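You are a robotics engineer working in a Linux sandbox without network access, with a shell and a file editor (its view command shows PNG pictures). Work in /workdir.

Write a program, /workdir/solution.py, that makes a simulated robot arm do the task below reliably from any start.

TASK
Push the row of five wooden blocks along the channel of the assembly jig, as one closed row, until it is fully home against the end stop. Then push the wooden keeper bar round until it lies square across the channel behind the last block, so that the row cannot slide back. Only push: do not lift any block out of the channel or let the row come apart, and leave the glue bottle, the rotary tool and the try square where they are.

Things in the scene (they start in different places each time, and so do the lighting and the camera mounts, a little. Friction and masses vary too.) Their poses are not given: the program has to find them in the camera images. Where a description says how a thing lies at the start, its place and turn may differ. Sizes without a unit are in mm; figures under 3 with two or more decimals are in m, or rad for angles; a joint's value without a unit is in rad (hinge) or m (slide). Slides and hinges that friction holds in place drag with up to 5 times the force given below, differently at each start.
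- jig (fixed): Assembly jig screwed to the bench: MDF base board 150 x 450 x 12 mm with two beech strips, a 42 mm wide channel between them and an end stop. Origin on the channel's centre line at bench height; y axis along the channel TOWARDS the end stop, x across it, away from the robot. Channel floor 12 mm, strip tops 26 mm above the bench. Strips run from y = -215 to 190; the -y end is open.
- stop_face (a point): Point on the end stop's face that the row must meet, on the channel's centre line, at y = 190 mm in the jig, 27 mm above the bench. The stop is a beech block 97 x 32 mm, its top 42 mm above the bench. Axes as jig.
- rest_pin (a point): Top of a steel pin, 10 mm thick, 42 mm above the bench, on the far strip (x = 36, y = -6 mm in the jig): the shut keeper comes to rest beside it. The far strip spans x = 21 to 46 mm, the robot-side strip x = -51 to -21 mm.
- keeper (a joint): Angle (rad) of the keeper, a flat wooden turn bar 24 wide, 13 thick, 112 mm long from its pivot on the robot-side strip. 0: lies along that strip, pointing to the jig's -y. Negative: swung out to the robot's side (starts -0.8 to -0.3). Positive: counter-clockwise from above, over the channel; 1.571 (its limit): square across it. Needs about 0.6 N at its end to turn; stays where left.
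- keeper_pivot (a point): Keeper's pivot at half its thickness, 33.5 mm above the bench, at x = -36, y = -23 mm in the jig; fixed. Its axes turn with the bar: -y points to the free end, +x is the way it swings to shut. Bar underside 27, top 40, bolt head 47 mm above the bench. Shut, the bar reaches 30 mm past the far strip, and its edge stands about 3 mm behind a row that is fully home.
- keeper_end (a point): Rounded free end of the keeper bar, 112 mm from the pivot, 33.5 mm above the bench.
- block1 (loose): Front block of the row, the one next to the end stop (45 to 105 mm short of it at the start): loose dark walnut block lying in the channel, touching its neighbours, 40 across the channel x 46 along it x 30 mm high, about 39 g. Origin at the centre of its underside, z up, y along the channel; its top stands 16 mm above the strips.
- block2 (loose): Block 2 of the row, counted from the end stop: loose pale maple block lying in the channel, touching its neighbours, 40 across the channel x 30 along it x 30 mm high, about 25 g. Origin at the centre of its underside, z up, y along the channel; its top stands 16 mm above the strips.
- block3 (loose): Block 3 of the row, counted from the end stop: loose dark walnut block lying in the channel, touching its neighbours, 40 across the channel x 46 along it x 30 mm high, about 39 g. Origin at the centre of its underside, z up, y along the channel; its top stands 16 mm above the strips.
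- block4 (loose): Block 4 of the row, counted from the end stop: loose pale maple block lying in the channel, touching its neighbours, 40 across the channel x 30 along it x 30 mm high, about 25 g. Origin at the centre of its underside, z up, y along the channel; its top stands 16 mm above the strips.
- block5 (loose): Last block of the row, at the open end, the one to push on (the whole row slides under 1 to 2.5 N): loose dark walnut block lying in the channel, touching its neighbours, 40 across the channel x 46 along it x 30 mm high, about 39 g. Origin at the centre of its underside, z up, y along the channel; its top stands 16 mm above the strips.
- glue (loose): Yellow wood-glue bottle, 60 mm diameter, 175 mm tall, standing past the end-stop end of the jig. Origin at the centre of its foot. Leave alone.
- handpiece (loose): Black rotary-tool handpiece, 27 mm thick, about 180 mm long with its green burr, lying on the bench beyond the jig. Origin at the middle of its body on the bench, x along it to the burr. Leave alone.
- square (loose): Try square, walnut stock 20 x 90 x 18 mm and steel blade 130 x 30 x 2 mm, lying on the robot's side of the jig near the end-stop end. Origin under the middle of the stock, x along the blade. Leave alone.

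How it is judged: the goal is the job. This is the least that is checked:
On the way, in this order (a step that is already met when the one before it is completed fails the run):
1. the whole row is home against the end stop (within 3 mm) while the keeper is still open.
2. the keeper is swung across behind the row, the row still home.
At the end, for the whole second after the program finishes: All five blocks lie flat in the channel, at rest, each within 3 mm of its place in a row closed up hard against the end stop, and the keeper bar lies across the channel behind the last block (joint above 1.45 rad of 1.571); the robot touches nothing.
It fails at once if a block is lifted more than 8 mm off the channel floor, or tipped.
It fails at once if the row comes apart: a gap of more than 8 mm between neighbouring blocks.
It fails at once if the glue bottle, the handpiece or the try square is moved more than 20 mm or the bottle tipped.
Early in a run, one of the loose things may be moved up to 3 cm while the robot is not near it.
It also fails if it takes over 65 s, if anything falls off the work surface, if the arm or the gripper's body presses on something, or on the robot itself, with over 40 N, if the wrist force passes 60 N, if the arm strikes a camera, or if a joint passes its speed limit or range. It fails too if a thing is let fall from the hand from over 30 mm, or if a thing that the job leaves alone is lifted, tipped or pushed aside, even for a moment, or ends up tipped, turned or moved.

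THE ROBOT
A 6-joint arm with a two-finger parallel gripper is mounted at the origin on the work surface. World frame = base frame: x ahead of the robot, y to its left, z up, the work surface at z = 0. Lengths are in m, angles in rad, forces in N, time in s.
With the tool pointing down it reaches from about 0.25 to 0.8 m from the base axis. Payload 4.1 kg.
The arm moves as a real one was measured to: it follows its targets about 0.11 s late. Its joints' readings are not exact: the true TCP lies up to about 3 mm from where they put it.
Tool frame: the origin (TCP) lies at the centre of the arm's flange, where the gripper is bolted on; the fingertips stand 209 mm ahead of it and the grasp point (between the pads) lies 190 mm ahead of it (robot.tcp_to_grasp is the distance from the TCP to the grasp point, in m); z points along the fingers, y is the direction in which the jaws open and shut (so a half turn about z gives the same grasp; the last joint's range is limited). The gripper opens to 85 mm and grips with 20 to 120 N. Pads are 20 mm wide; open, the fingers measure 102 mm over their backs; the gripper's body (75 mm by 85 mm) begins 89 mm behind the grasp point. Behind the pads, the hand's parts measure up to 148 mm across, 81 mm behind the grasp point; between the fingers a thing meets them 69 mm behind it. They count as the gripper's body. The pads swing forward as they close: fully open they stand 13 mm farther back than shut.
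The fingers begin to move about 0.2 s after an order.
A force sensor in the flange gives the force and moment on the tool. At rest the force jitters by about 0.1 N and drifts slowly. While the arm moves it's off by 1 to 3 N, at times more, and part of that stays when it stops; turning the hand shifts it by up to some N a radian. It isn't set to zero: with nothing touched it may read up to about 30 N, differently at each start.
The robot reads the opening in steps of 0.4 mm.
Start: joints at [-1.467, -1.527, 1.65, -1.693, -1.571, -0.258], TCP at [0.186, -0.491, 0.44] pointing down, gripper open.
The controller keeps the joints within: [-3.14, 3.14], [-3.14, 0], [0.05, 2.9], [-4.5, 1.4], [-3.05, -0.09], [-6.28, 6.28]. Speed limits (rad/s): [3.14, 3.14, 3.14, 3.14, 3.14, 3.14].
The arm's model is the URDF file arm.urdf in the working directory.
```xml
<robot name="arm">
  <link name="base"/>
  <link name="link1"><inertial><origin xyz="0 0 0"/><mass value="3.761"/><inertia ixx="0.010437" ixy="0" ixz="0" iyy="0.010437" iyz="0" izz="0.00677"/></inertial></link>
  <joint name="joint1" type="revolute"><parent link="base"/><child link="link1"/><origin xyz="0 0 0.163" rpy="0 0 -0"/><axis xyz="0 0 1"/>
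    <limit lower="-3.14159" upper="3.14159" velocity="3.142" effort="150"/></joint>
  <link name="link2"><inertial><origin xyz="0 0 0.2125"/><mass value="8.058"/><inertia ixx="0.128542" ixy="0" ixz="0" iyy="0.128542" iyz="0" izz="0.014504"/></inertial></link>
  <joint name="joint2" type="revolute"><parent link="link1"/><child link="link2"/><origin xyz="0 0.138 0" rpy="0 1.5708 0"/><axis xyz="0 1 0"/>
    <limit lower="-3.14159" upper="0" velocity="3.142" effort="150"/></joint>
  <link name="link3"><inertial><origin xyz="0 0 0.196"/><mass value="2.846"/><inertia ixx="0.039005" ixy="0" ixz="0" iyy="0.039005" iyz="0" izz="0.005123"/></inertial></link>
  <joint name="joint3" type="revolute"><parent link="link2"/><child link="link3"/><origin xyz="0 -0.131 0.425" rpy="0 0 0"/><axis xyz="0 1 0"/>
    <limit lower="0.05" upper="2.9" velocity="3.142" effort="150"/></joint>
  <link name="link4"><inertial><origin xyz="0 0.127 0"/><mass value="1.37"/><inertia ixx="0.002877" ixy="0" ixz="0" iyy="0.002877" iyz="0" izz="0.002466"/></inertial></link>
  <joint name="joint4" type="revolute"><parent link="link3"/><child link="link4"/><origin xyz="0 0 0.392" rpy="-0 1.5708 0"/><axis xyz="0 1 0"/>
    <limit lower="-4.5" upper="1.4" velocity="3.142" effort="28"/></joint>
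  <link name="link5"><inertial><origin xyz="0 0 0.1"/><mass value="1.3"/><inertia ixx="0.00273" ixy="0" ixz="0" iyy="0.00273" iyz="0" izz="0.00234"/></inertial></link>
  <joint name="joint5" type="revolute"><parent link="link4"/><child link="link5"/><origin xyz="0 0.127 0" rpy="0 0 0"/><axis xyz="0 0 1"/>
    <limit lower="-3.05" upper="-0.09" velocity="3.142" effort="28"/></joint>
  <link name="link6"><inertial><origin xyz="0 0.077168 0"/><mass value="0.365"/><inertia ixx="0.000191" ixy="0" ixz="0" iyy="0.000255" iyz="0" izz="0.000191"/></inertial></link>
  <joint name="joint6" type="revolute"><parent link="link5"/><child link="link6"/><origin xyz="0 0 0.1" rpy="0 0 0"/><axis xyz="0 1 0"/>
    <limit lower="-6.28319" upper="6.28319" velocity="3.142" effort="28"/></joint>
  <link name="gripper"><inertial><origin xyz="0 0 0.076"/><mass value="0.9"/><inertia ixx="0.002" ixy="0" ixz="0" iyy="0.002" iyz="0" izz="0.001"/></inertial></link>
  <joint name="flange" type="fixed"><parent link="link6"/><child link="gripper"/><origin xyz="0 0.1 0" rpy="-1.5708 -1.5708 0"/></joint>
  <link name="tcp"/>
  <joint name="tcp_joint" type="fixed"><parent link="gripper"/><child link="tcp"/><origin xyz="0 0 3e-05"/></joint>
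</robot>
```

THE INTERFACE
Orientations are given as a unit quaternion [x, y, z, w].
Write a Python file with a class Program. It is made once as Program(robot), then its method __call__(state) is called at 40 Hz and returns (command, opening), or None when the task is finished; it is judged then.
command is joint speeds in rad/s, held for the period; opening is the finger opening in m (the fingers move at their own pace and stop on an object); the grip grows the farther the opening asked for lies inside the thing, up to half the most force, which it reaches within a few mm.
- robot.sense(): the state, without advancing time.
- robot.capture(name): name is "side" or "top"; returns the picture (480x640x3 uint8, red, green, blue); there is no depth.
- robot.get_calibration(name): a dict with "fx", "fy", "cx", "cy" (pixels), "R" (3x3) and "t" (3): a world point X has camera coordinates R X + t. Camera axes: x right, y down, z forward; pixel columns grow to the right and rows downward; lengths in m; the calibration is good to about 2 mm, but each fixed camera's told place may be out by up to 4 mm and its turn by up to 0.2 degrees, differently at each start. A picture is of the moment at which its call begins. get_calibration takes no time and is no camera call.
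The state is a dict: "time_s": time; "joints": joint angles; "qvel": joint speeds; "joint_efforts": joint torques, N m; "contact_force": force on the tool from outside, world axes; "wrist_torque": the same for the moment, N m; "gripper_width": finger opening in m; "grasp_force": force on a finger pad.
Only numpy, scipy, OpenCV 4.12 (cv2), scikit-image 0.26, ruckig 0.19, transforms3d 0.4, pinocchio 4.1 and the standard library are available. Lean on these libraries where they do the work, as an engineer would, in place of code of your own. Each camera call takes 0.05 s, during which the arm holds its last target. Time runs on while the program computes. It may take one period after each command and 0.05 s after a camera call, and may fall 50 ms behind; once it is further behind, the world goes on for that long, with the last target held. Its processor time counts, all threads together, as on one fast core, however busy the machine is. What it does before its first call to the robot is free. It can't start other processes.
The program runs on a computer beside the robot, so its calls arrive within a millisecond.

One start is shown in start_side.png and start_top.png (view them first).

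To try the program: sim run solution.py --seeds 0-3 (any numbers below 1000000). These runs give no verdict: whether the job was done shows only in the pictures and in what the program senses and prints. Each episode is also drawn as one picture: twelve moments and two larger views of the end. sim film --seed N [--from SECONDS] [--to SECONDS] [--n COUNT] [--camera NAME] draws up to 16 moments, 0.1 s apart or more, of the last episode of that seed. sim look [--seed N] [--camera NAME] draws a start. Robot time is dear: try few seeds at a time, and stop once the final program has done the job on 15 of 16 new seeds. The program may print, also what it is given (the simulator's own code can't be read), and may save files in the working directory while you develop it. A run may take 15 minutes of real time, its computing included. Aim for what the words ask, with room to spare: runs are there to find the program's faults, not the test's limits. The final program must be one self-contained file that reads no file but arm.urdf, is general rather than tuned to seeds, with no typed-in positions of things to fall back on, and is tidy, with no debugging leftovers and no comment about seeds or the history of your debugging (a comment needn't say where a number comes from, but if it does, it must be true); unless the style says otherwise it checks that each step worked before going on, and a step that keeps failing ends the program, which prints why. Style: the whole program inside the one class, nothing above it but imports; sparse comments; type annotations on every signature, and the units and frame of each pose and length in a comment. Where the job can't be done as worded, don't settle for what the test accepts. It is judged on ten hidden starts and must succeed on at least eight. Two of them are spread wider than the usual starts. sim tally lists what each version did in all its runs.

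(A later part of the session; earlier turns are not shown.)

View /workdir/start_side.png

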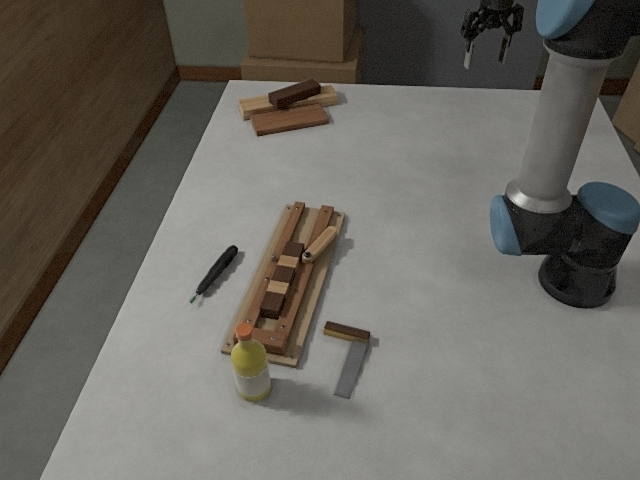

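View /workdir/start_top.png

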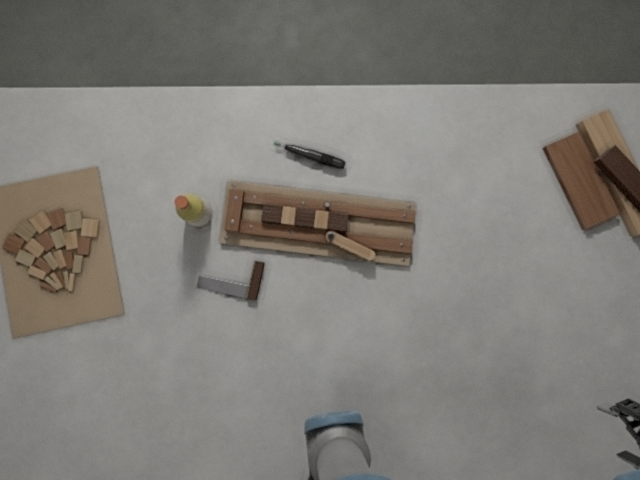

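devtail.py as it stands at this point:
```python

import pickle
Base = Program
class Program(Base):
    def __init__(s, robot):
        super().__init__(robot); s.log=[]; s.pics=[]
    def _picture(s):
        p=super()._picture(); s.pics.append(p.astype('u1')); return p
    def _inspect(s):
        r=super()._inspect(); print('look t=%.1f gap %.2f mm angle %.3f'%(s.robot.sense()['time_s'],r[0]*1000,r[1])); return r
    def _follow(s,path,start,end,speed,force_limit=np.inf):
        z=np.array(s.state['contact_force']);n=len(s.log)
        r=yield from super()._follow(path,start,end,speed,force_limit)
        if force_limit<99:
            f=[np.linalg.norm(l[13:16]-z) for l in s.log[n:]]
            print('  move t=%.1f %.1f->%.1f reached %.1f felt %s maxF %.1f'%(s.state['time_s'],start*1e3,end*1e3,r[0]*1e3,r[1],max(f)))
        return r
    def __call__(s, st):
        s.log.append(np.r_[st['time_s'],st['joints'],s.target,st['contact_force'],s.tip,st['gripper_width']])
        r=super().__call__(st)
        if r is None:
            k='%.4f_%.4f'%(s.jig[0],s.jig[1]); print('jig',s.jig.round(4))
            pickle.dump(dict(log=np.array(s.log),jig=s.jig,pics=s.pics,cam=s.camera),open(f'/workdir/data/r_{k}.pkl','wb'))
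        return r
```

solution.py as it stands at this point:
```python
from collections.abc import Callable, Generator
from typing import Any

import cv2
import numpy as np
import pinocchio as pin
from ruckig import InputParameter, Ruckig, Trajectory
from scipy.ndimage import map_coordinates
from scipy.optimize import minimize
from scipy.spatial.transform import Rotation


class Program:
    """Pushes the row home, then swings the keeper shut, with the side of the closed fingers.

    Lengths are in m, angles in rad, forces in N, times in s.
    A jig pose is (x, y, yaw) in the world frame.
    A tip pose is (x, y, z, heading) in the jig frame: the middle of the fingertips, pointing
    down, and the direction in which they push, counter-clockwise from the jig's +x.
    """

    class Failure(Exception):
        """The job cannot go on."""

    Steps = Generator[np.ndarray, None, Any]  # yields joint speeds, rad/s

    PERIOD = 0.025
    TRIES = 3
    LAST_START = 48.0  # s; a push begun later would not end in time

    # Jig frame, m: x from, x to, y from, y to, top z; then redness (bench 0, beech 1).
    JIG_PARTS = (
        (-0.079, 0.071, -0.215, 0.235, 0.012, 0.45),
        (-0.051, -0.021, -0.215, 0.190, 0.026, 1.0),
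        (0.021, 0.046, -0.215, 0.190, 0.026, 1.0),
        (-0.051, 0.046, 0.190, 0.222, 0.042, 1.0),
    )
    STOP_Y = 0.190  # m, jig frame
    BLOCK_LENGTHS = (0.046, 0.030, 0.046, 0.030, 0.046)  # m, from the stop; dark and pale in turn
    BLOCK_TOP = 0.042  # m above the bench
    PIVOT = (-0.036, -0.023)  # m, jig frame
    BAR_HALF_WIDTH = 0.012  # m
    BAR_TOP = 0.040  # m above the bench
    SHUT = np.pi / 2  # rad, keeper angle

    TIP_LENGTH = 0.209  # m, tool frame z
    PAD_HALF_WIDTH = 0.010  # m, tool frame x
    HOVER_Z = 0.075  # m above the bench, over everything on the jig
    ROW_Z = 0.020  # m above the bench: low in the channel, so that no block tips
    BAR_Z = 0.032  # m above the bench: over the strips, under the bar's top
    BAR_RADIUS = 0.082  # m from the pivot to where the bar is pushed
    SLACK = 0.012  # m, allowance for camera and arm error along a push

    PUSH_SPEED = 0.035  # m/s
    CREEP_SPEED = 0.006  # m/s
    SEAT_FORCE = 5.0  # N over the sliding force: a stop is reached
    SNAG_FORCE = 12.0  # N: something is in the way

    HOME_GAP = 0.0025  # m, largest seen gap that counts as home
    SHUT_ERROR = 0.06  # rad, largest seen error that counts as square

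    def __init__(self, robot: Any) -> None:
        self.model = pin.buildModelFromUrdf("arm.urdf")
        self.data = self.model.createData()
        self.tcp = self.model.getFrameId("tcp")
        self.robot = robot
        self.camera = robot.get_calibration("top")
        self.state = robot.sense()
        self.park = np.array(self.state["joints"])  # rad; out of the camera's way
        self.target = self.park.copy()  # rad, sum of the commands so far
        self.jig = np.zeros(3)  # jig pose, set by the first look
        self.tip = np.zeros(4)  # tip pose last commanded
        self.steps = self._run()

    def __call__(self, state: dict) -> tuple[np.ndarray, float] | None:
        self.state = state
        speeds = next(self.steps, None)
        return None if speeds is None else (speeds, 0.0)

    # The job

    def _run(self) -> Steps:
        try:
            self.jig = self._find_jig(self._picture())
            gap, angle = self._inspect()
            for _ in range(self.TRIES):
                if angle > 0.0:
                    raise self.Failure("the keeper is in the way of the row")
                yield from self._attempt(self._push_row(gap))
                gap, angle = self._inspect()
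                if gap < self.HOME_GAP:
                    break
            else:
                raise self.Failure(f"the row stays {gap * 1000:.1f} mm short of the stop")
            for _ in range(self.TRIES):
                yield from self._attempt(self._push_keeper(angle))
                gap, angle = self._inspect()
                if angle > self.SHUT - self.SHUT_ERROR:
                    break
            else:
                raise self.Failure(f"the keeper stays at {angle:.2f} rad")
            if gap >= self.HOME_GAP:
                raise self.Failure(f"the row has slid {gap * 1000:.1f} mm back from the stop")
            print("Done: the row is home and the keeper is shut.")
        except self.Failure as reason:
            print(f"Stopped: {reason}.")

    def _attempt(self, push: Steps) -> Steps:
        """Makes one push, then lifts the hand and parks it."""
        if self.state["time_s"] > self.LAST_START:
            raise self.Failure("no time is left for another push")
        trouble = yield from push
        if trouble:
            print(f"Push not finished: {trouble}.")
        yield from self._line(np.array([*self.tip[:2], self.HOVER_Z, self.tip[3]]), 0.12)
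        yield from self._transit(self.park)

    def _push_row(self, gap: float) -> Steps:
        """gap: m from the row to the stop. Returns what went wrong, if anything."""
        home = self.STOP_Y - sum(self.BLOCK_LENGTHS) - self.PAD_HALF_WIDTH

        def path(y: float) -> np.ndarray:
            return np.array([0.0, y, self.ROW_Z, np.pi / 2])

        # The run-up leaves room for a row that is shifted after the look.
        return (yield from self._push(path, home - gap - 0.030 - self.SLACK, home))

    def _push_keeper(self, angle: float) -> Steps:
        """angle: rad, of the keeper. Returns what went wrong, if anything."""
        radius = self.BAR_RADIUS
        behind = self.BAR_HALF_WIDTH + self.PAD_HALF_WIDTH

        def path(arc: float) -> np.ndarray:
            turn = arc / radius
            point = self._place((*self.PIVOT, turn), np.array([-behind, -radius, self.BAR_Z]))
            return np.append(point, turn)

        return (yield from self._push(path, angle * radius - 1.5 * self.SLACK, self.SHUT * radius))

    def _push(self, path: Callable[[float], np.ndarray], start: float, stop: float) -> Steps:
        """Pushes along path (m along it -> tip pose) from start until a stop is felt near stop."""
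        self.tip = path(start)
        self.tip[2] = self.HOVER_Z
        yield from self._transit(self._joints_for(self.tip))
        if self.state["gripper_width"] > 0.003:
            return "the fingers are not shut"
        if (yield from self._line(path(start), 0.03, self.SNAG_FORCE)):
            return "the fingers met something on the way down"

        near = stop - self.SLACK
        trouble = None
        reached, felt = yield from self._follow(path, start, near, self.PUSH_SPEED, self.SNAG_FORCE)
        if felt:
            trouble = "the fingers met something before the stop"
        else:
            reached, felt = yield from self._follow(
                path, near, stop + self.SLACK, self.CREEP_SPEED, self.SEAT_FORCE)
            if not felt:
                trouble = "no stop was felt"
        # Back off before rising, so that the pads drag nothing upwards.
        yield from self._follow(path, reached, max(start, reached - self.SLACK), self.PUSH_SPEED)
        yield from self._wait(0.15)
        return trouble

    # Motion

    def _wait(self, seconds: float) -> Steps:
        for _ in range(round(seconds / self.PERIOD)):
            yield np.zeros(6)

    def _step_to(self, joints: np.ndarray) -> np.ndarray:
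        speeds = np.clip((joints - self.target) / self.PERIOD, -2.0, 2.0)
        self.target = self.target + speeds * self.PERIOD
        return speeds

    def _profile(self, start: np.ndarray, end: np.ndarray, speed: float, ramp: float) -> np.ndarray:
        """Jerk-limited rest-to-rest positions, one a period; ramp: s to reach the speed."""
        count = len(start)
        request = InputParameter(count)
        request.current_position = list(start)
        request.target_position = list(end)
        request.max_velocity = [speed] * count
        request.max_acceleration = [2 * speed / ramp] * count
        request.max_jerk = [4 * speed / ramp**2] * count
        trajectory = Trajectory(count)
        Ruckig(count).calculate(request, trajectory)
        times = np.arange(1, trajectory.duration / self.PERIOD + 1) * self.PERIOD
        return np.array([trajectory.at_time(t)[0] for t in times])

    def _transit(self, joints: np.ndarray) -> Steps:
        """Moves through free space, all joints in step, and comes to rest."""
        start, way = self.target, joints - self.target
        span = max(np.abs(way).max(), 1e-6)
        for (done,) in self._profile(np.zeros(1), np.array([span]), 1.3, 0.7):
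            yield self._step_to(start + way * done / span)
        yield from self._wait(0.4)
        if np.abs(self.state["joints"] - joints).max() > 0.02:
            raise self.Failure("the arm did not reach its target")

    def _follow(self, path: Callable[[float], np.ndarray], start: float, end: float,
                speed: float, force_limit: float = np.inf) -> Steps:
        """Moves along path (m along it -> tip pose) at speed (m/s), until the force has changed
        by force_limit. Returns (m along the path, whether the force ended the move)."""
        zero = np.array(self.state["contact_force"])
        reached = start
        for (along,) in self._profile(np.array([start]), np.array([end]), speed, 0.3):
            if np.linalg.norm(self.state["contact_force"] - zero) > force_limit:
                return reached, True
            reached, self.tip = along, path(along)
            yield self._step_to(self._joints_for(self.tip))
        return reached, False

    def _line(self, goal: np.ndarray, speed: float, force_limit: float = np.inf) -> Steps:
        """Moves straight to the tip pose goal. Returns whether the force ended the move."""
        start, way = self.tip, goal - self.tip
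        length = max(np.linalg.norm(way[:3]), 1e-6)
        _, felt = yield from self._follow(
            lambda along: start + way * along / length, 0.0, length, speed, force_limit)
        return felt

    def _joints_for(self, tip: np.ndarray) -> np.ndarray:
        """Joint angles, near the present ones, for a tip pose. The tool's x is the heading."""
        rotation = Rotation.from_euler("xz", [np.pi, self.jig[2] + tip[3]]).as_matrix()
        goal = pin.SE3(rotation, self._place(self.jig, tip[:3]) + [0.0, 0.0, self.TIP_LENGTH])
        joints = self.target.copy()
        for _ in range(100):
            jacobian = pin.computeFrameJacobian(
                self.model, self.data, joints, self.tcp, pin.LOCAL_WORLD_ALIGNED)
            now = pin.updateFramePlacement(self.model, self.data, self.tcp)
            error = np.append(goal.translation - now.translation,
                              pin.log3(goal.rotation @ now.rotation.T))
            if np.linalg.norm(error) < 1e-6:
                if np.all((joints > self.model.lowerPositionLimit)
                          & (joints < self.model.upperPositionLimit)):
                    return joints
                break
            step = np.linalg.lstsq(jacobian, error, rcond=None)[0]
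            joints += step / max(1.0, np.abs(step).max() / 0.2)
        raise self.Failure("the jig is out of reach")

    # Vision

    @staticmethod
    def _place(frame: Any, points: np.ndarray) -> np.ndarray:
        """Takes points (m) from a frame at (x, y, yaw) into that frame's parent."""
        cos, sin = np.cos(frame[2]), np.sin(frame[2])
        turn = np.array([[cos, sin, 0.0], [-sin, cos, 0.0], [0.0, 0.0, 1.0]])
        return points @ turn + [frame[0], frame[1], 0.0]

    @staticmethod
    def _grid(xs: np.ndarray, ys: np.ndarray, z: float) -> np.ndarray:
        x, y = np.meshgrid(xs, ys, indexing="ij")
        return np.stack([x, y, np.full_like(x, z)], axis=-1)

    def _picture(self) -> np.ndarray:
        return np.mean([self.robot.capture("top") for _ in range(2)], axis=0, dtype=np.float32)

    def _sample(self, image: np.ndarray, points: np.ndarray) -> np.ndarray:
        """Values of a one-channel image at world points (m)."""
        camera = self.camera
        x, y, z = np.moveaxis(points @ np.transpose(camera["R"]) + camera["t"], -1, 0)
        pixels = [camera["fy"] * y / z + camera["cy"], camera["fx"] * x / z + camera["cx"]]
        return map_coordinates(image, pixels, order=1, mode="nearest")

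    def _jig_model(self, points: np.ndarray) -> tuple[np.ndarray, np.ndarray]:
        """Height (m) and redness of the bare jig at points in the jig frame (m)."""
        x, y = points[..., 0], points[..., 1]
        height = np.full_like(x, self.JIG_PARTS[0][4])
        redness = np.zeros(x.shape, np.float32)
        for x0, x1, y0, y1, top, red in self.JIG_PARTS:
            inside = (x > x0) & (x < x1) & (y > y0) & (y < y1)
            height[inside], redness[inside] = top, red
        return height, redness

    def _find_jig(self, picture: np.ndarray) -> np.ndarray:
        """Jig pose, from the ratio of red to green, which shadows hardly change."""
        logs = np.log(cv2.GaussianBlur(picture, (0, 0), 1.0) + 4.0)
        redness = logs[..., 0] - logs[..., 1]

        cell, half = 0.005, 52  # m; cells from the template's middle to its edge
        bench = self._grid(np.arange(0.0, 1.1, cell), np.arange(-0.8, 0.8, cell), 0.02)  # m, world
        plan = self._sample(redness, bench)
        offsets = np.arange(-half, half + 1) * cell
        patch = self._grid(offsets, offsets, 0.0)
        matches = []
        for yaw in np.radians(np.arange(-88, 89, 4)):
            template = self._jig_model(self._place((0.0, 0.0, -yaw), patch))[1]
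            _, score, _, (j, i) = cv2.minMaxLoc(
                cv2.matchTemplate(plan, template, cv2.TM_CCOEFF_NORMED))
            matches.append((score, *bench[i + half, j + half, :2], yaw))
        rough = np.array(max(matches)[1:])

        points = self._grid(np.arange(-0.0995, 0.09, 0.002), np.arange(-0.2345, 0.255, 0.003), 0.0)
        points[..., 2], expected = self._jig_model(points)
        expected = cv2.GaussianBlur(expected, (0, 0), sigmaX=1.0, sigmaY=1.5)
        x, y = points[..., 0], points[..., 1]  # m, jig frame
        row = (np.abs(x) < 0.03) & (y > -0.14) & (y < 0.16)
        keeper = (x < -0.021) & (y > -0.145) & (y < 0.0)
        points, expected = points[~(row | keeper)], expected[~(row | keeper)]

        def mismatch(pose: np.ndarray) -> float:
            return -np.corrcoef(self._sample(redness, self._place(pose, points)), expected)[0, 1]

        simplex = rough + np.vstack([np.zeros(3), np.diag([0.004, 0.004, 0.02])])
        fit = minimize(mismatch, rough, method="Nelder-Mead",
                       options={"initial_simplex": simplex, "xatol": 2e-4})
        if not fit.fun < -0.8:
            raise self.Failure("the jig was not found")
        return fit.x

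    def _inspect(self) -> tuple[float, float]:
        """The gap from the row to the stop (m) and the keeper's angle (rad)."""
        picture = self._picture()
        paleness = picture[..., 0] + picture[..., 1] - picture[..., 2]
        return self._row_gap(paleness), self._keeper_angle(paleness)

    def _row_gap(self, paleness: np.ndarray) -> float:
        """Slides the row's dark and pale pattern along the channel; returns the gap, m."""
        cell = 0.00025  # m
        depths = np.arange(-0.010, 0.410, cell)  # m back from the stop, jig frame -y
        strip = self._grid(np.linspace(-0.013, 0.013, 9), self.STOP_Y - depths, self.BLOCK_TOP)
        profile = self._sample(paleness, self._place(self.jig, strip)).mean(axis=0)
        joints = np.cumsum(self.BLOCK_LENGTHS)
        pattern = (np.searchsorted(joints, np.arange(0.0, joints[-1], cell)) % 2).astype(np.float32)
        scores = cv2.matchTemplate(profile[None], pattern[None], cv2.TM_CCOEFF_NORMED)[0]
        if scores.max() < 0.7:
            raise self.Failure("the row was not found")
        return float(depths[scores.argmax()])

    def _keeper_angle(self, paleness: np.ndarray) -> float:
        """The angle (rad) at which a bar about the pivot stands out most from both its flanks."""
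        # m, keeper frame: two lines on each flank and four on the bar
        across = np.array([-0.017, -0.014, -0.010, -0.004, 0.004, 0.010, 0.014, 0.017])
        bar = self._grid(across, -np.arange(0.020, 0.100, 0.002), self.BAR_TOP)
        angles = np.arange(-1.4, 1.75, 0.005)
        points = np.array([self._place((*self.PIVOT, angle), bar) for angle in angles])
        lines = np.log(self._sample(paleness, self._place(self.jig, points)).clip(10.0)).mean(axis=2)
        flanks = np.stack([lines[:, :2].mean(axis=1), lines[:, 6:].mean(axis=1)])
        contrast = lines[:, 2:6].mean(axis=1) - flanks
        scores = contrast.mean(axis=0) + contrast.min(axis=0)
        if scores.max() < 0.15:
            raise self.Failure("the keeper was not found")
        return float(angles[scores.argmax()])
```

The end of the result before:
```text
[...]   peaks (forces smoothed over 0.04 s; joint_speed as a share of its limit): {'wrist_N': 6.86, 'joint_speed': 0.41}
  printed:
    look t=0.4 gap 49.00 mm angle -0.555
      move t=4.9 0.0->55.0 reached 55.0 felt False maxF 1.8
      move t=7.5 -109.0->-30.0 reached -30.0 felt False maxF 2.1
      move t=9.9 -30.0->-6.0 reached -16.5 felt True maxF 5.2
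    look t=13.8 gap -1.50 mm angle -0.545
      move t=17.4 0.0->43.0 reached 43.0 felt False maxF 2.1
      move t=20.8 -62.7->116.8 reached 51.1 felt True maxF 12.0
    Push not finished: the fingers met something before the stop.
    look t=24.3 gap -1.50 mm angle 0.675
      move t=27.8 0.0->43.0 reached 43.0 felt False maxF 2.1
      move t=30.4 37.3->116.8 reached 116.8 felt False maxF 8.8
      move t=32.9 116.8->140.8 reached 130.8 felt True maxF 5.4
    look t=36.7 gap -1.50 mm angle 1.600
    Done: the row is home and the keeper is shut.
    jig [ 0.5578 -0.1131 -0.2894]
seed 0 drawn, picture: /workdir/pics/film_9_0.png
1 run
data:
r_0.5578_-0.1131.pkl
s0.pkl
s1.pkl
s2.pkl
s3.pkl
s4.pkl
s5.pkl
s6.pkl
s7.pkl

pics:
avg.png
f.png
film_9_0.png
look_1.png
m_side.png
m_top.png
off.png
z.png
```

```bash
cd /workdir; cat > pl.py <<'E'
import pickle,sys,numpy as np
import matplotlib; matplotlib.use('Agg'); import matplotlib.pyplot as plt
d=pickle.load(open(sys.argv[1],'rb'));L=d['log']
f,a=plt.subplots(3,1,figsize=(16,10),sharex=True)
a[0].plot(L[:,0],L[:,13:16]-L[0,13:16]);a[0].legend('xyz');a[1].plot(L[:,0],L[:,16:19]);a[2].plot(L[:,0],L[:,1:7]-L[:,7:13]);a[2].set_ylim(-.01,.01)
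for x in a:x.grid()
plt.tight_layout();plt.savefig('pics/pl.png')
E
python pl.py data/r_0.5578_-0.1131.pkl; sim film --seed 0 --from 17 --to 21.5 --n 12
```

View /workdir/pics/film_9_0.png

```text
picture: /workdir/pics/part_0_0.png
Traceback (most recent call last):
  File "/workdir/pl.py", line 2, in <module>
    import matplotlib; matplotlib.use('Agg'); import matplotlib.pyplot as plt
    ^^^^^^^^^^^^^^^^^
ModuleNotFoundError: No module named 'matplotlib'
```

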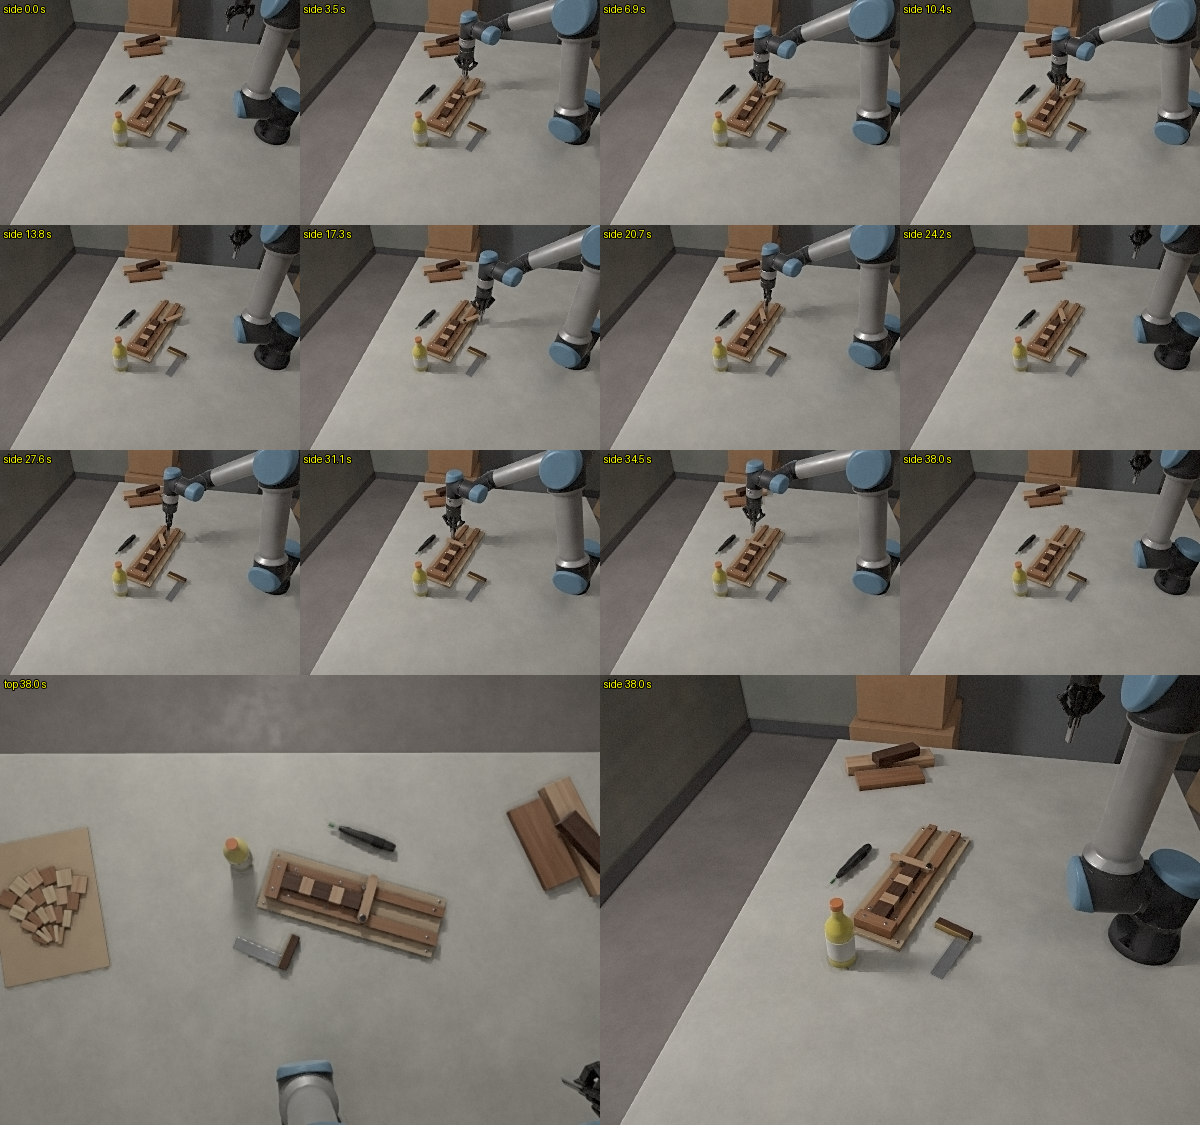

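```bash
cd /workdir; cat > pl.py <<'E'
import pickle,sys,numpy as np,cv2
ims=[]
for f in sys.argv[1:]:
  d=pickle.load(open(f,'rb'));L=d['log']
  im=np.full((400,1800,3),255,'u1');T=L[:,0]*1800/L[-1,0]
  for v in range(-20,21,5): cv2.line(im,(0,200-v*10),(1800,200-v*10),(220,)*3);cv2.putText(im,str(v),(0,200-v*10),0,.4,(0,0,0))
  for t in range(0,int(L[-1,0]),2): cv2.putText(im,str(t),(int(t*1800/L[-1,0]),395),0,.4,(0,0,0))
  for k,c in enumerate([(0,0,255),(0,160,0),(255,0,0)]):
    cv2.polylines(im,[np.c_[T,200-10*(L[:,13+k]-L[0,13+k])].astype('i4')],False,c)
  ims.append(im)
cv2.imwrite('pics/pl.png',np.vstack(ims))
np.set_printoptions(precision=2,suppress=True,linewidth=150)
m=(L[:,0]>9.4)&(L[:,0]<10.3);print(np.c_[L[m,0],L[m,13:16]-L[0,13:16],L[m,17]*1e3,L[m,20]*1e3][::2]);print((L[-1,1:7]-L[-1,7:13])*1e3)
E
python pl.py data/r_0.5578_-0.1131.pkl
```

View /workdir/pics/pl.png

```text
[[  9.43  -8.03 -13.68  -0.07 -19.2    0.  ]
 [  9.47  -7.54 -13.92  -0.26 -18.9    0.  ]
 [  9.53  -7.45 -13.82  -0.65 -18.6    0.  ]
 [  9.57  -7.86 -13.81  -0.43 -18.3    0.  ]
 [  9.62  -7.49 -13.73   0.01 -18.     0.  ]
 [  9.68  -8.14 -14.7    0.08 -17.7    0.  ]
 [  9.72  -7.99 -14.43  -0.58 -17.4    0.  ]
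 [  9.78  -8.03 -14.47  -0.14 -17.1    0.  ]
 [  9.82  -8.26 -17.12  -0.29 -16.8    0.  ]
 [  9.88  -8.83 -18.58  -0.1  -16.5    0.  ]
 [  9.93  -8.8  -20.35   0.18 -16.53   0.  ]
 [  9.97  -9.48 -20.98   0.26 -16.76   0.  ]
 [ 10.03  -9.2  -20.01  -0.34 -17.38   0.  ]
 [ 10.07  -8.66 -17.38   0.22 -18.51   0.  ]
 [ 10.12  -7.2  -12.55   0.13 -20.03   0.  ]
 [ 10.18  -7.16 -13.    -0.11 -21.75   0.  ]
 [ 10.22  -8.04 -12.83  -0.28 -23.5    0.  ]
 [ 10.28  -7.63 -13.79  -0.22 -25.2    0.  ]]
[ 0.  0.  0.  0.  0. -0.]
```

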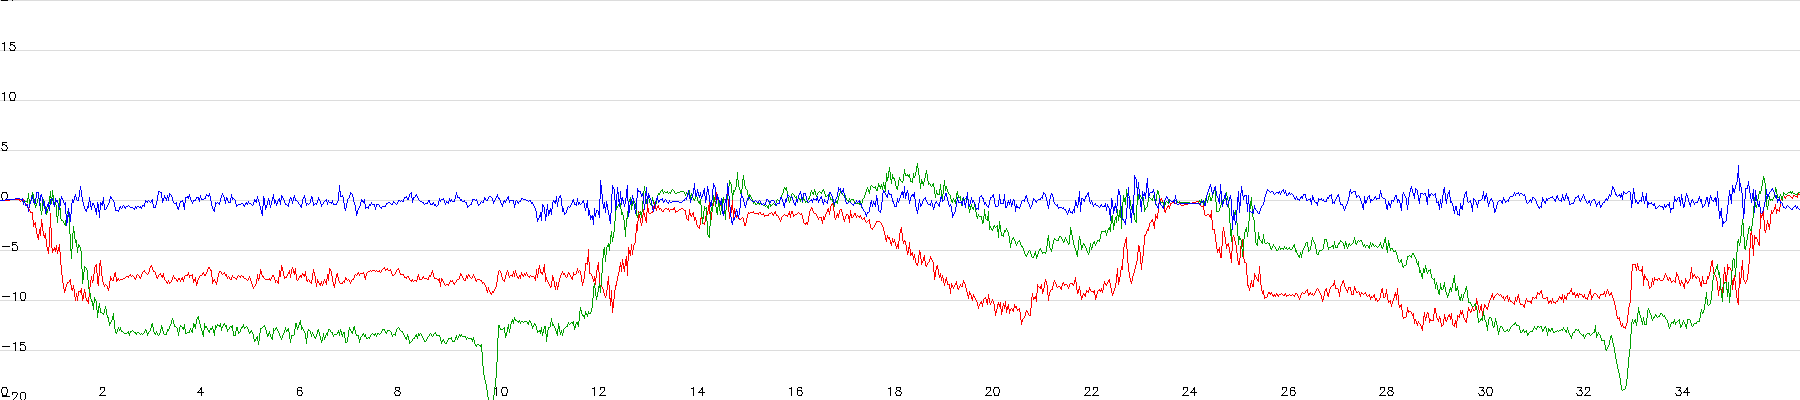

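```bash
cd /workdir; python - <<'E'
s=open('solution.py').read()
s=s.replace('''        zero = np.array(self.state["contact_force"])
''','''        zero = self._force()
''').replace('''np.linalg.norm(self.state["contact_force"] - zero)''','np.linalg.norm(self._force() - zero)')
s=s.replace('''    def _step_to(''','''    def _force(self) -> np.ndarray:
        """Wrist force (N) in the tool frame, as the sensor's offset turns with the hand."""
        pin.framesForwardKinematics(self.model, self.data, np.array(self.state["joints"]))
        return self.data.oMf[self.tcp].rotation.T @ self.state["contact_force"]

    def _step_to(''')
open('solution.py','w').write(s)
d=open('devtail.py').read()
d=d.replace("z=np.array(s.state['contact_force'])","z=s._force()").replace("        s.log.append(np.r_[st['time_s'],st['joints'],s.target,st['contact_force']","        s.state=st;s.log.append(np.r_[st['time_s'],st['joints'],s.target,s._force()")
open('devtail.py','w').write(d)
import pickle,numpy as np,pinocchio as pin
m=pin.buildModelFromUrdf('arm.urdf');D=m.createData();r=pickle.load(open('data/r_0.5578_-0.1131.pkl','rb'))
for l in r['log']:
    pin.framesForwardKinematics(m,D,l[1:7]);l[13:16]=D.oMf[m.getFrameId('tcp')].rotation.T@l[13:16]
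pickle.dump(r,open('data/t.pkl','wb'))
E
python pl.py data/t.pkl >/dev/null
```

View /workdir/pics/pl.png

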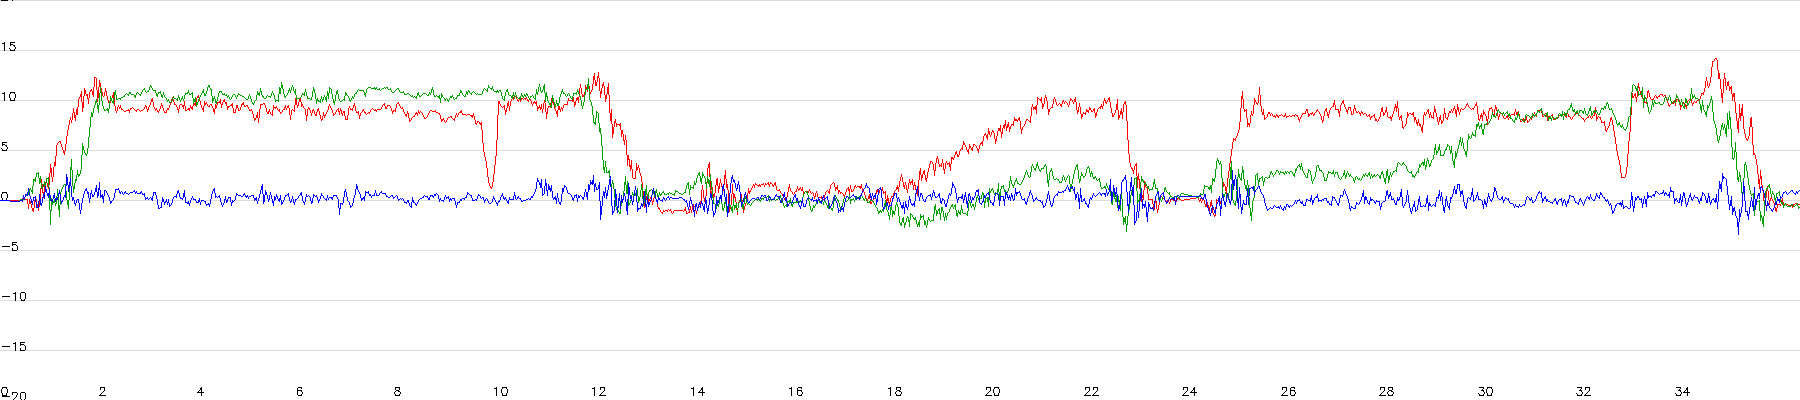

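```bash
cd /workdir; python - <<'E'
s=open('solution.py').read()
a=s.index('    def _force(');b=s.index('    def _step_to(')
s=s[:a]+s[b:]
a=s.index('    def _follow(');b=s.index('    def _line(')
s=s[:a]+'''    def _follow(self, path: Callable[[float], np.ndarray], start: float, end: float,
                speed: float, force_limit: float = np.inf) -> Steps:
        """Moves along path (m along it -> tip pose) at speed (m/s), until the force jumps by
        force_limit. Returns (m along the path, whether the force ended the move)."""
        # The sensor's offset shifts as the hand turns, so the zero trails by 0.5 to 1 s.
        forces = deque([np.mean(self.recent_forces, axis=0)] * 40, maxlen=40)
        reached = start
        for (along,) in self._profile(np.array([start]), np.array([end]), speed, 0.3):
            forces.append(self.recent_forces[-1])
            history = np.array(forces)
            if np.linalg.norm(history[-2:].mean(axis=0) - history[:20].mean(axis=0)) > force_limit:
                return reached, True
            reached, self.tip = along, path(along)
            yield self._step_to(self._joints_for(self.tip))
        return reached, False

'''+s[b:]
s=s.replace("from collections.abc","from collections import deque\nfrom collections.abc")
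s=s.replace("        self.steps = self._run()","        self.recent_forces = deque(maxlen=6)  # N, world axes\n        self.steps = self._run()")
s=s.replace("        self.state = state\n","        self.state = state\n        self.recent_forces.append(np.array(state[\"contact_force\"]))\n")
s=s.replace('''        else:
            reached, felt = yield from self._follow(
''','''        else:
            yield from self._wait(0.25)
            reached, felt = yield from self._follow(
''')
# scalar profile
a=s.index('    def _profile(');b=s.index('    def _transit(')
s=s[:a]+'''    def _profile(self, start: float, end: float, speed: float, ramp: float) -> list[float]:
        """Jerk-limited rest-to-rest positions, one a period; ramp: s to reach the speed."""
        request = InputParameter(1)
        request.current_position = [start]
        request.target_position = [end]
        request.max_velocity = [speed]
        request.max_acceleration = [2 * speed / ramp]
        request.max_jerk = [4 * speed / ramp**2]
        trajectory = Trajectory(1)
        Ruckig(1).calculate(request, trajectory)
        times = np.arange(1, trajectory.duration / self.PERIOD + 1) * self.PERIOD
        return [trajectory.at_time(t)[0][0] for t in times]

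'''+s[b:]
s=s.replace("for (done,) in self._profile(np.zeros(1), np.array([span]), 1.3, 0.7)","for done in self._profile(0.0, span, 1.3, 0.7)").replace("for (along,) in self._profile(np.array([start]), np.array([end]), speed, 0.3)","for along in self._profile(start, end, speed, 0.3)")
open('solution.py','w').write(s)
d=open('devtail.py').read()
d=d.replace("s._force()","np.array(s.state['contact_force'])")
d=d.replace("f=[np.linalg.norm(l[13:16]-z) for l in s.log[n:]]","F=np.array([z]*40+[l[13:16] for l in s.log[n:]]);f=[np.linalg.norm(F[i-2:i].mean(0)-F[i-40:i-20].mean(0)) for i in range(40,len(F)+1)];f=f[:-16] or f if r[1] else f")
open('devtail.py','w').write(d)
E
cat solution.py devtail.py > dev.py; sim run dev.py --seeds 1-4
```

```text
seed 1: ran (32.48 s, 2.01 s of it while the program computed)
  peaks (forces smoothed over 0.04 s; joint_speed as a share of its limit): {'wrist_N': 8.11, 'joint_speed': 0.41}
  printed:
    look t=1.7 gap 81.25 mm angle -0.750
      move t=6.4 0.0->55.0 reached 55.0 felt False maxF 1.5
      move t=9.9 -141.3->-30.0 reached -30.0 felt False maxF 1.7
      move t=11.4 -30.0->-6.0 reached -23.3 felt True maxF 1.8
    look t=15.8 gap 1.50 mm angle -0.750
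      move t=19.5 0.0->43.0 reached 43.0 felt False maxF 1.1
      move t=25.4 -79.5->116.8 reached 116.8 felt False maxF 3.6
      move t=27.0 116.8->140.8 reached 123.7 felt True maxF 1.1
    look t=31.2 gap 1.50 mm angle 1.550
    Done: the row is home and the keeper is shut.
    jig [0.525  0.0834 0.2697]
seed 2: ran (32.7 s, 1.88 s of it while the program computed)
  peaks (forces smoothed over 0.04 s; joint_speed as a share of its limit): {'wrist_N': 10.58, 'joint_speed': 0.41}
  printed:
    look t=1.6 gap 61.25 mm angle -0.515
      move t=6.1 0.0->55.0 reached 55.0 felt False maxF 1.5
      move t=9.0 -121.3->-30.0 reached -30.0 felt False maxF 1.8
      move t=11.6 -30.0->-6.0 reached -16.8 felt True maxF 1.1
    look t=15.7 gap -0.50 mm angle -0.505
      move t=19.3 0.0->43.0 reached 43.0 felt False maxF 1.8
      move t=24.7 -59.4->116.8 reached 116.8 felt False maxF 5.6
      move t=27.4 116.8->140.8 reached 130.9 felt True maxF 1.7
    look t=31.4 gap -0.50 mm angle 1.575
    Done: the row is home and the keeper is shut.
    jig [ 0.5711 -0.0373 -0.244 ]
seed 3: ran (35.41 s, 1.46 s of it while the program computed)
  peaks (forces smoothed over 0.04 s; joint_speed as a share of its limit): {'wrist_N': 9.18, 'joint_speed': 0.41}
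  printed:
    look t=1.4 gap 78.75 mm angle -0.630
      move t=6.2 0.0->55.0 reached 55.0 felt False maxF 1.6
      move t=9.6 -138.8->-30.0 reached -30.0 felt False maxF 1.9
      move t=13.0 -30.0->-6.0 reached -11.9 felt True maxF 1.1
    look t=17.4 gap -0.50 mm angle -0.625
      move t=21.0 0.0->43.0 reached 43.0 felt False maxF 1.8
      move t=26.6 -69.3->116.8 reached 116.8 felt False maxF 4.2
      move t=30.1 116.8->140.8 reached 135.6 felt True maxF 1.5
    look t=34.1 gap -0.50 mm angle 1.570
    Done: the row is home and the keeper is shut.
    jig [ 0.6325 -0.1116  0.0491]
seed 4: ran (34.47 s, 1.52 s of it while the program computed)
  peaks (forces smoothed over 0.04 s; joint_speed as a share of its limit): {'wrist_N': 11.36, 'joint_speed': 0.41}
  printed:
    look t=1.4 gap 81.75 mm angle -0.545
      move t=6.0 0.0->55.0 reached 55.0 felt False maxF 2.1
      move t=9.5 -141.8->-30.0 reached -30.0 felt False maxF 1.5
      move t=12.7 -30.0->-6.0 reached -13.1 felt True maxF 1.1
    look t=16.6 gap -0.75 mm angle -0.535
      move t=20.2 0.0->43.0 reached 43.0 felt False maxF 1.5
      move t=25.6 -61.9->116.8 reached 116.8 felt False maxF 3.4
      move t=29.1 116.8->140.8 reached 135.1 felt True maxF 1.9
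    look t=33.2 gap -0.75 mm angle 1.590
    Done: the row is home and the keeper is shut.
    jig [ 0.6019 -0.0928 -0.2537]
seed 1 drawn, picture: /workdir/pics/film_13_1.png
seed 2 drawn, picture: /workdir/pics/film_13_2.png
seed 3 drawn, picture: /workdir/pics/film_13_3.png
seed 4 drawn, picture: /workdir/pics/film_13_4.png
4 run
```

```bash
cd /workdir; cat > bolt.py <<'E'
import pickle,numpy as np,cv2,glob
from solution import Program
p=Program.__new__(Program);rows=[]
for f in sorted(glob.glob('data/r_*.pkl')):
    d=pickle.load(open(f,'rb'));p.camera=d['cam'];p.jig=d['jig'];o=[];out=[]
    for pic in (d['pics'][0],d['pics'][2],d['pics'][-1]):
        pic=pic.astype('f4');pal=pic[...,0]+pic[...,1]-pic[...,2]
        g=np.arange(-.016,.0161,.00025)
        im=p._sample(pal,p._place(p.jig,p._grid(g-.036,g-.023,.047)))
        t=np.arange(-.011,.0111,.00025);r=np.hypot(*np.meshgrid(t,t))
        T=(r>.007)*(r<.011)/((r>.007)*(r<.011)).sum()-(r<.007)/(r<.007).sum()
        S=cv2.matchTemplate(im,T.astype('f4'),cv2.TM_CCORR);i,j=np.unravel_index(S.argmax(),S.shape)
        out.append(((i-20)/4,(j-20)/4,round(S.max())))
        W=p._place(p.jig,p._grid(np.arange(.06,-.06,-.0005),np.arange(.245,-.06,-.0005),.042))
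        o.append(np.stack([p._sample(pic[...,k],W) for k in range(3)],-1))
    print(f,'gap',round(p._row_gap(pal)*1e3,2),'ang',round(p._keeper_angle(pal),3),[tuple(map(float,x)) for x in out]);rows.append(np.hstack(o))
cv2.imwrite('pics/b.png',np.clip(np.vstack(rows)*1.4,0,255).astype('u1')[...,::-1])
E
python bolt.py
```

View /workdir/pics/b.png

```text
data/r_0.5250_0.0834.pkl gap 1.5 ang 1.55 [(-0.5, -0.75, 38.0), (-0.5, -0.75, 39.0), (1.25, -0.5, 44.0)]
data/r_0.5578_-0.1131.pkl gap -1.5 ang 1.6 [(-0.5, 0.75, 51.0), (-0.25, 0.5, 51.0), (0.75, 1.0, 47.0)]
data/r_0.5711_-0.0373.pkl gap -0.5 ang 1.575 [(0.25, -0.5, 49.0), (0.25, -0.5, 49.0), (1.0, 0.5, 44.0)]
data/r_0.6019_-0.0928.pkl gap -0.75 ang 1.59 [(-1.0, -0.25, 45.0), (-0.75, -0.25, 45.0), (0.25, 0.5, 40.0)]
data/r_0.6325_-0.1116.pkl gap -0.5 ang 1.57 [(-0.75, 0.25, 59.0), (-0.5, 0.0, 59.0), (0.0, 0.75, 51.0)]
```

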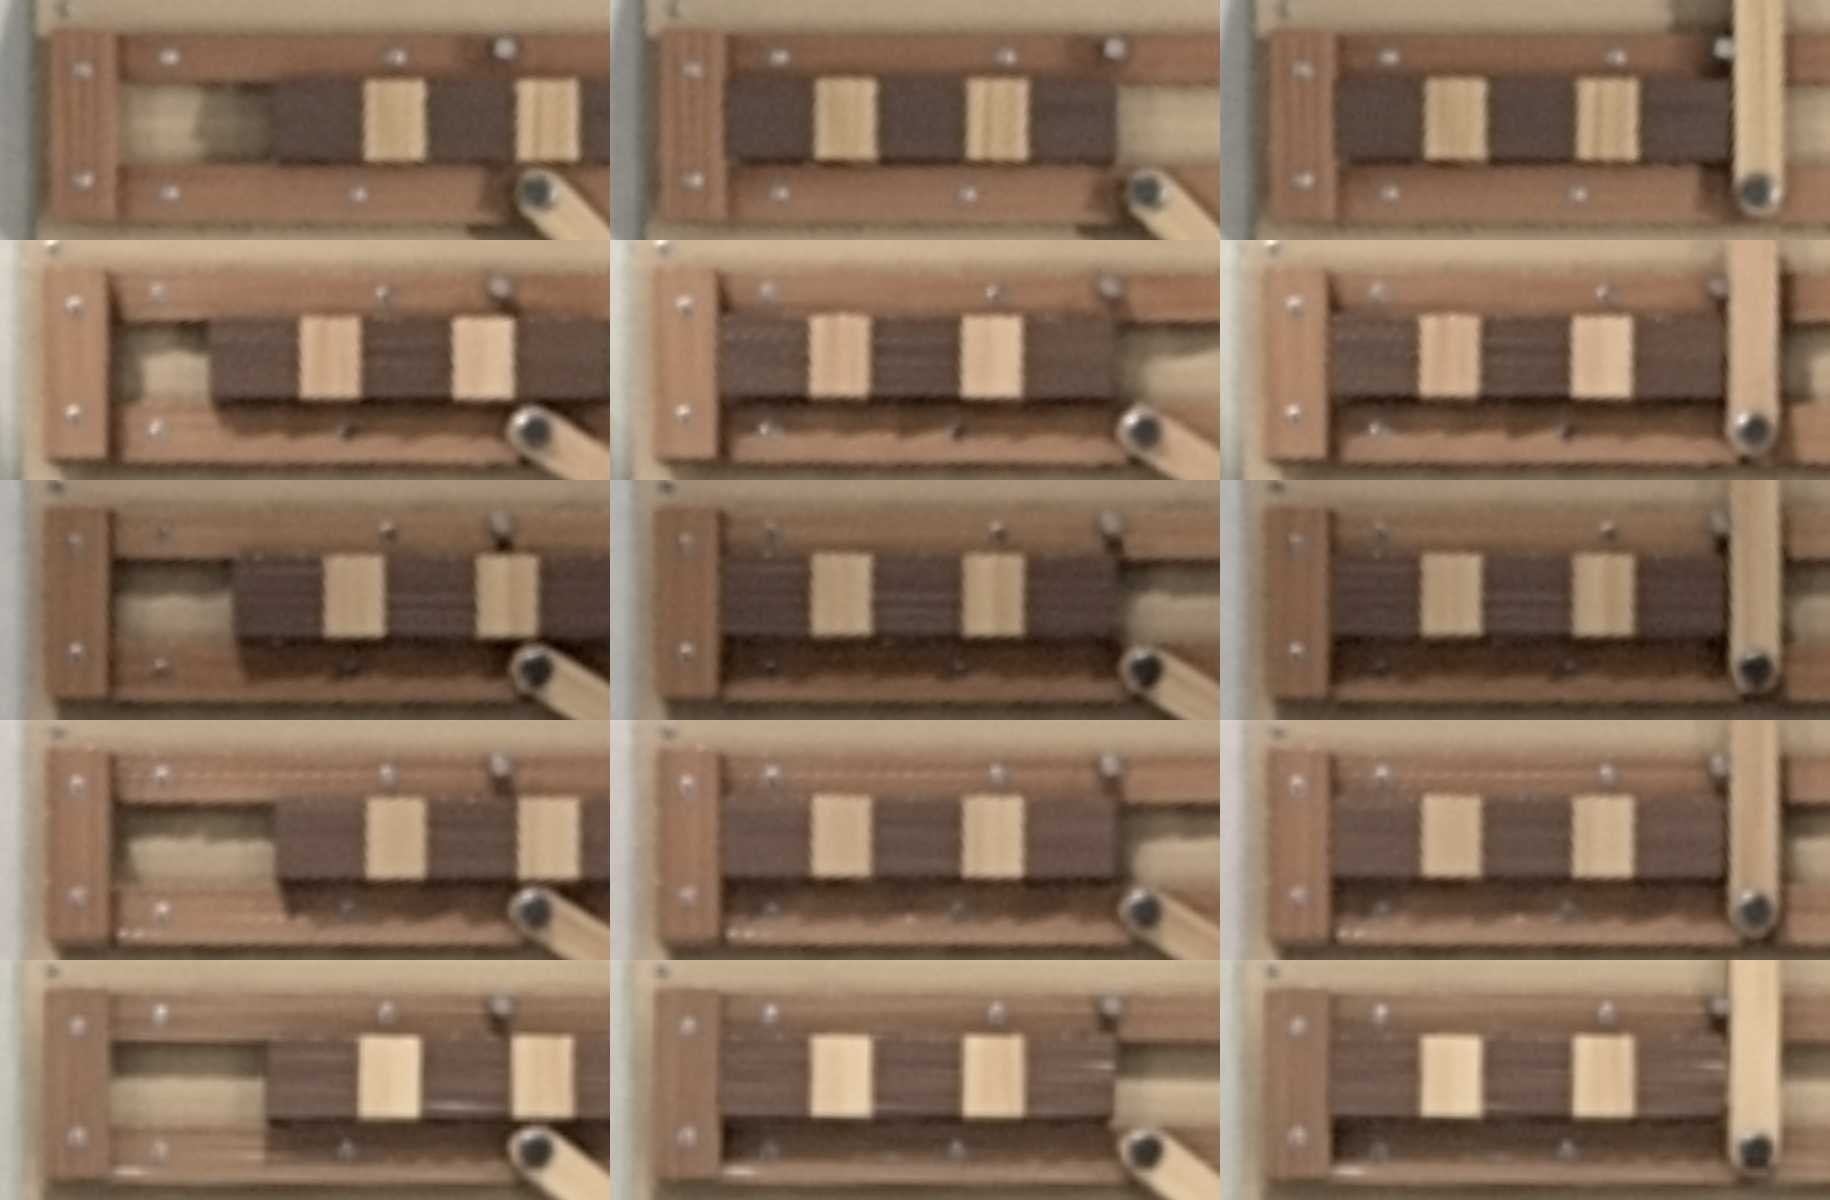

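```bash
cd /workdir; python - <<'E'
s=open('solution.py').read()
def rep(a,b):
    global s
    assert s.count(a)==1,a
    s=s.replace(a,b)
rep('''        """Slides the row's dark and pale pattern along the channel; returns the gap, m."""
        cell = 0.00025  # m
''','''        """The gap (m) from the stop's edge to the row's dark and pale pattern."""
        cell = 0.00025  # m
''')
rep('''        return float(depths[scores.argmax()])
''','''        width = 16  # cells on each side of the edge
        drops = np.correlate(profile, np.repeat([1.0, -1.0], width))
        edges = depths[width:width + len(drops)]
        edge = edges[np.where(np.abs(edges) < 0.003, drops, -np.inf).argmax()]
        return float(depths[scores.argmax()] - edge)
''')
rep("    SLACK = 0.012  # m, allowance for camera and arm error along a push\n","    SLACK = 0.015  # m, allowance for camera and arm error\n    SHIFTS = (0.0, 0.007, -0.007)  # m, jig x of each try at the row, in case a strip is met\n")
rep("    TRIES = 3\n","    KEEPER_TRIES = 3\n")
rep('''            for _ in range(self.TRIES):
                if angle''','''            for shift in self.SHIFTS:
                if angle''')
rep("self._push_row(gap))","self._push_row(gap, shift))")
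rep("range(self.TRIES)","range(self.KEEPER_TRIES)")
rep('''    def _push_row(self, gap: float) -> Steps:
        """gap: m from the row to the stop. Returns what went wrong, if anything."""''','''    def _push_row(self, gap: float, shift: float) -> Steps:
        """gap: m from the row to the stop; shift: m, jig x. Returns what went wrong, if anything."""''')
rep("np.array([0.0, y, self.ROW_Z","np.array([shift, y, self.ROW_Z")
rep("angle * radius - 1.5 * self.SLACK","angle * radius - 1.3 * self.SLACK")
rep('''        if (yield from self._line(path(start), 0.03, self.SNAG_FORCE)):
            return "the fingers met something on the way down"
''','''        low = path(start)[2]  # m above the bench
        if ((yield from self._move_z(low + 0.012, self.PUSH_SPEED, self.SNAG_FORCE))
                or (yield from self._move_z(low, self.CREEP_SPEED, self.SEAT_FORCE))):
            return "the fingers met something on the way down"
''')
rep("yield from self._line(np.array([*self.tip[:2], self.HOVER_Z, self.tip[3]]), 0.12)","yield from self._move_z(self.HOVER_Z, self.LIFT_SPEED)")
rep("    PUSH_SPEED =","    LIFT_SPEED = 0.12  # m/s\n    PUSH_SPEED =")
a=s.index('    def _line(');b=s.index('    def _joints_for(')
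s=s[:a]+'''    def _move_z(self, z: float, speed: float, force_limit: float = np.inf) -> Steps:
        """Moves the tip up or down to z (m above the bench). Returns whether force ended it."""
        x, y, start, heading = self.tip
        _, felt = yield from self._follow(
            lambda height: np.array([x, y, height, heading]), start, z, speed, force_limit)
        return felt

'''+s[b:]
rep("        self.model = pin.build","        cv2.setNumThreads(1)\n        self.model = pin.build")
rep("LAST_START = 48.0","LAST_START = 44.0")
open('solution.py','w').write(s)
E
python bolt.py | cut -c1-60
cat > probetail.py <<'E'

Dev=Program
class Program(Dev):
    def _run(s):
        s.jig=s._find_jig(s._picture())
        s.tip=np.array([0,-.185,.075,np.pi/2]); yield from s._transit(s._joints_for(s.tip))
        yield from s._move_z(.032,.04); yield from s._move_z(.02,.01,5.)
        P=lambda x:np.array([x,-.185,.02,np.pi/2]);r=[]
        for sg in (1,-1):
            yield from s._follow(P,s.tip[0],sg*.003,.03); yield from s._wait(.2)
            x,f=yield from s._follow(P,s.tip[0],sg*.025,.006,4.);r.append(x)
        yield from s._follow(P,s.tip[0],np.mean(r),.03); yield from s._wait(.2)
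        yield from s._move_z(.005,.006,5.)
        print('PROBE centre %.1f free %.1f floor %.1f'%(np.mean(r)*1e3,(r[0]-r[1])*1e3,s.tip[2]*1e3))
        yield from s._move_z(.06,.1)
E
cat solution.py devtail.py probetail.py | sed 's#data/r_#data/p_#' > probe.py; sim run probe.py --seeds 3-6 | grep -E "PROBE|peaks|seed|rror"
```

```text
data/r_0.5250_0.0834.pkl gap 0.25 ang 1.55 [(-0.5, -0.75, 38
data/r_0.5578_-0.1131.pkl gap 1.0 ang 1.6 [(-0.5, 0.75, 51.0
data/r_0.5711_-0.0373.pkl gap 0.75 ang 1.575 [(0.25, -0.5, 4
data/r_0.6019_-0.0928.pkl gap 0.5 ang 1.59 [(-1.0, -0.25, 45
data/r_0.6325_-0.1116.pkl gap 1.25 ang 1.57 [(-0.75, 0.25, 5
seed 3: ran (16.61 s, 0.06 s of it while the program computed)
  peaks (forces smoothed over 0.04 s; joint_speed as a share of its limit): {'wrist_N': 8.49, 'joint_speed': 0.41}
    PROBE centre 0.1 free 29.4 floor 9.6
seed 4: ran (16.47 s)
  peaks (forces smoothed over 0.04 s; joint_speed as a share of its limit): {'wrist_N': 12.15, 'joint_speed': 0.41}
    PROBE centre 3.5 free 29.2 floor 9.5
seed 5: ran (16.92 s, 0.57 s of it while the program computed)
  peaks (forces smoothed over 0.04 s; joint_speed as a share of its limit): {'wrist_N': 14.87, 'joint_speed': 0.41}
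    PROBE centre 1.7 free 29.2 floor 9.5
seed 6: ran (16.76 s, 0.48 s of it while the program computed)
  peaks (forces smoothed over 0.04 s; joint_speed as a share of its limit): {'wrist_N': 8.61, 'joint_speed': 0.41}
    PROBE centre 0.0 free 29.1 floor 9.6
seed 3 drawn, picture: /workdir/pics/film_17_3.png
seed 4 drawn, picture: /workdir/pics/film_17_4.png
seed 5 drawn, picture: /workdir/pics/film_17_5.png
seed 6 drawn, picture: /workdir/pics/film_17_6.png
```

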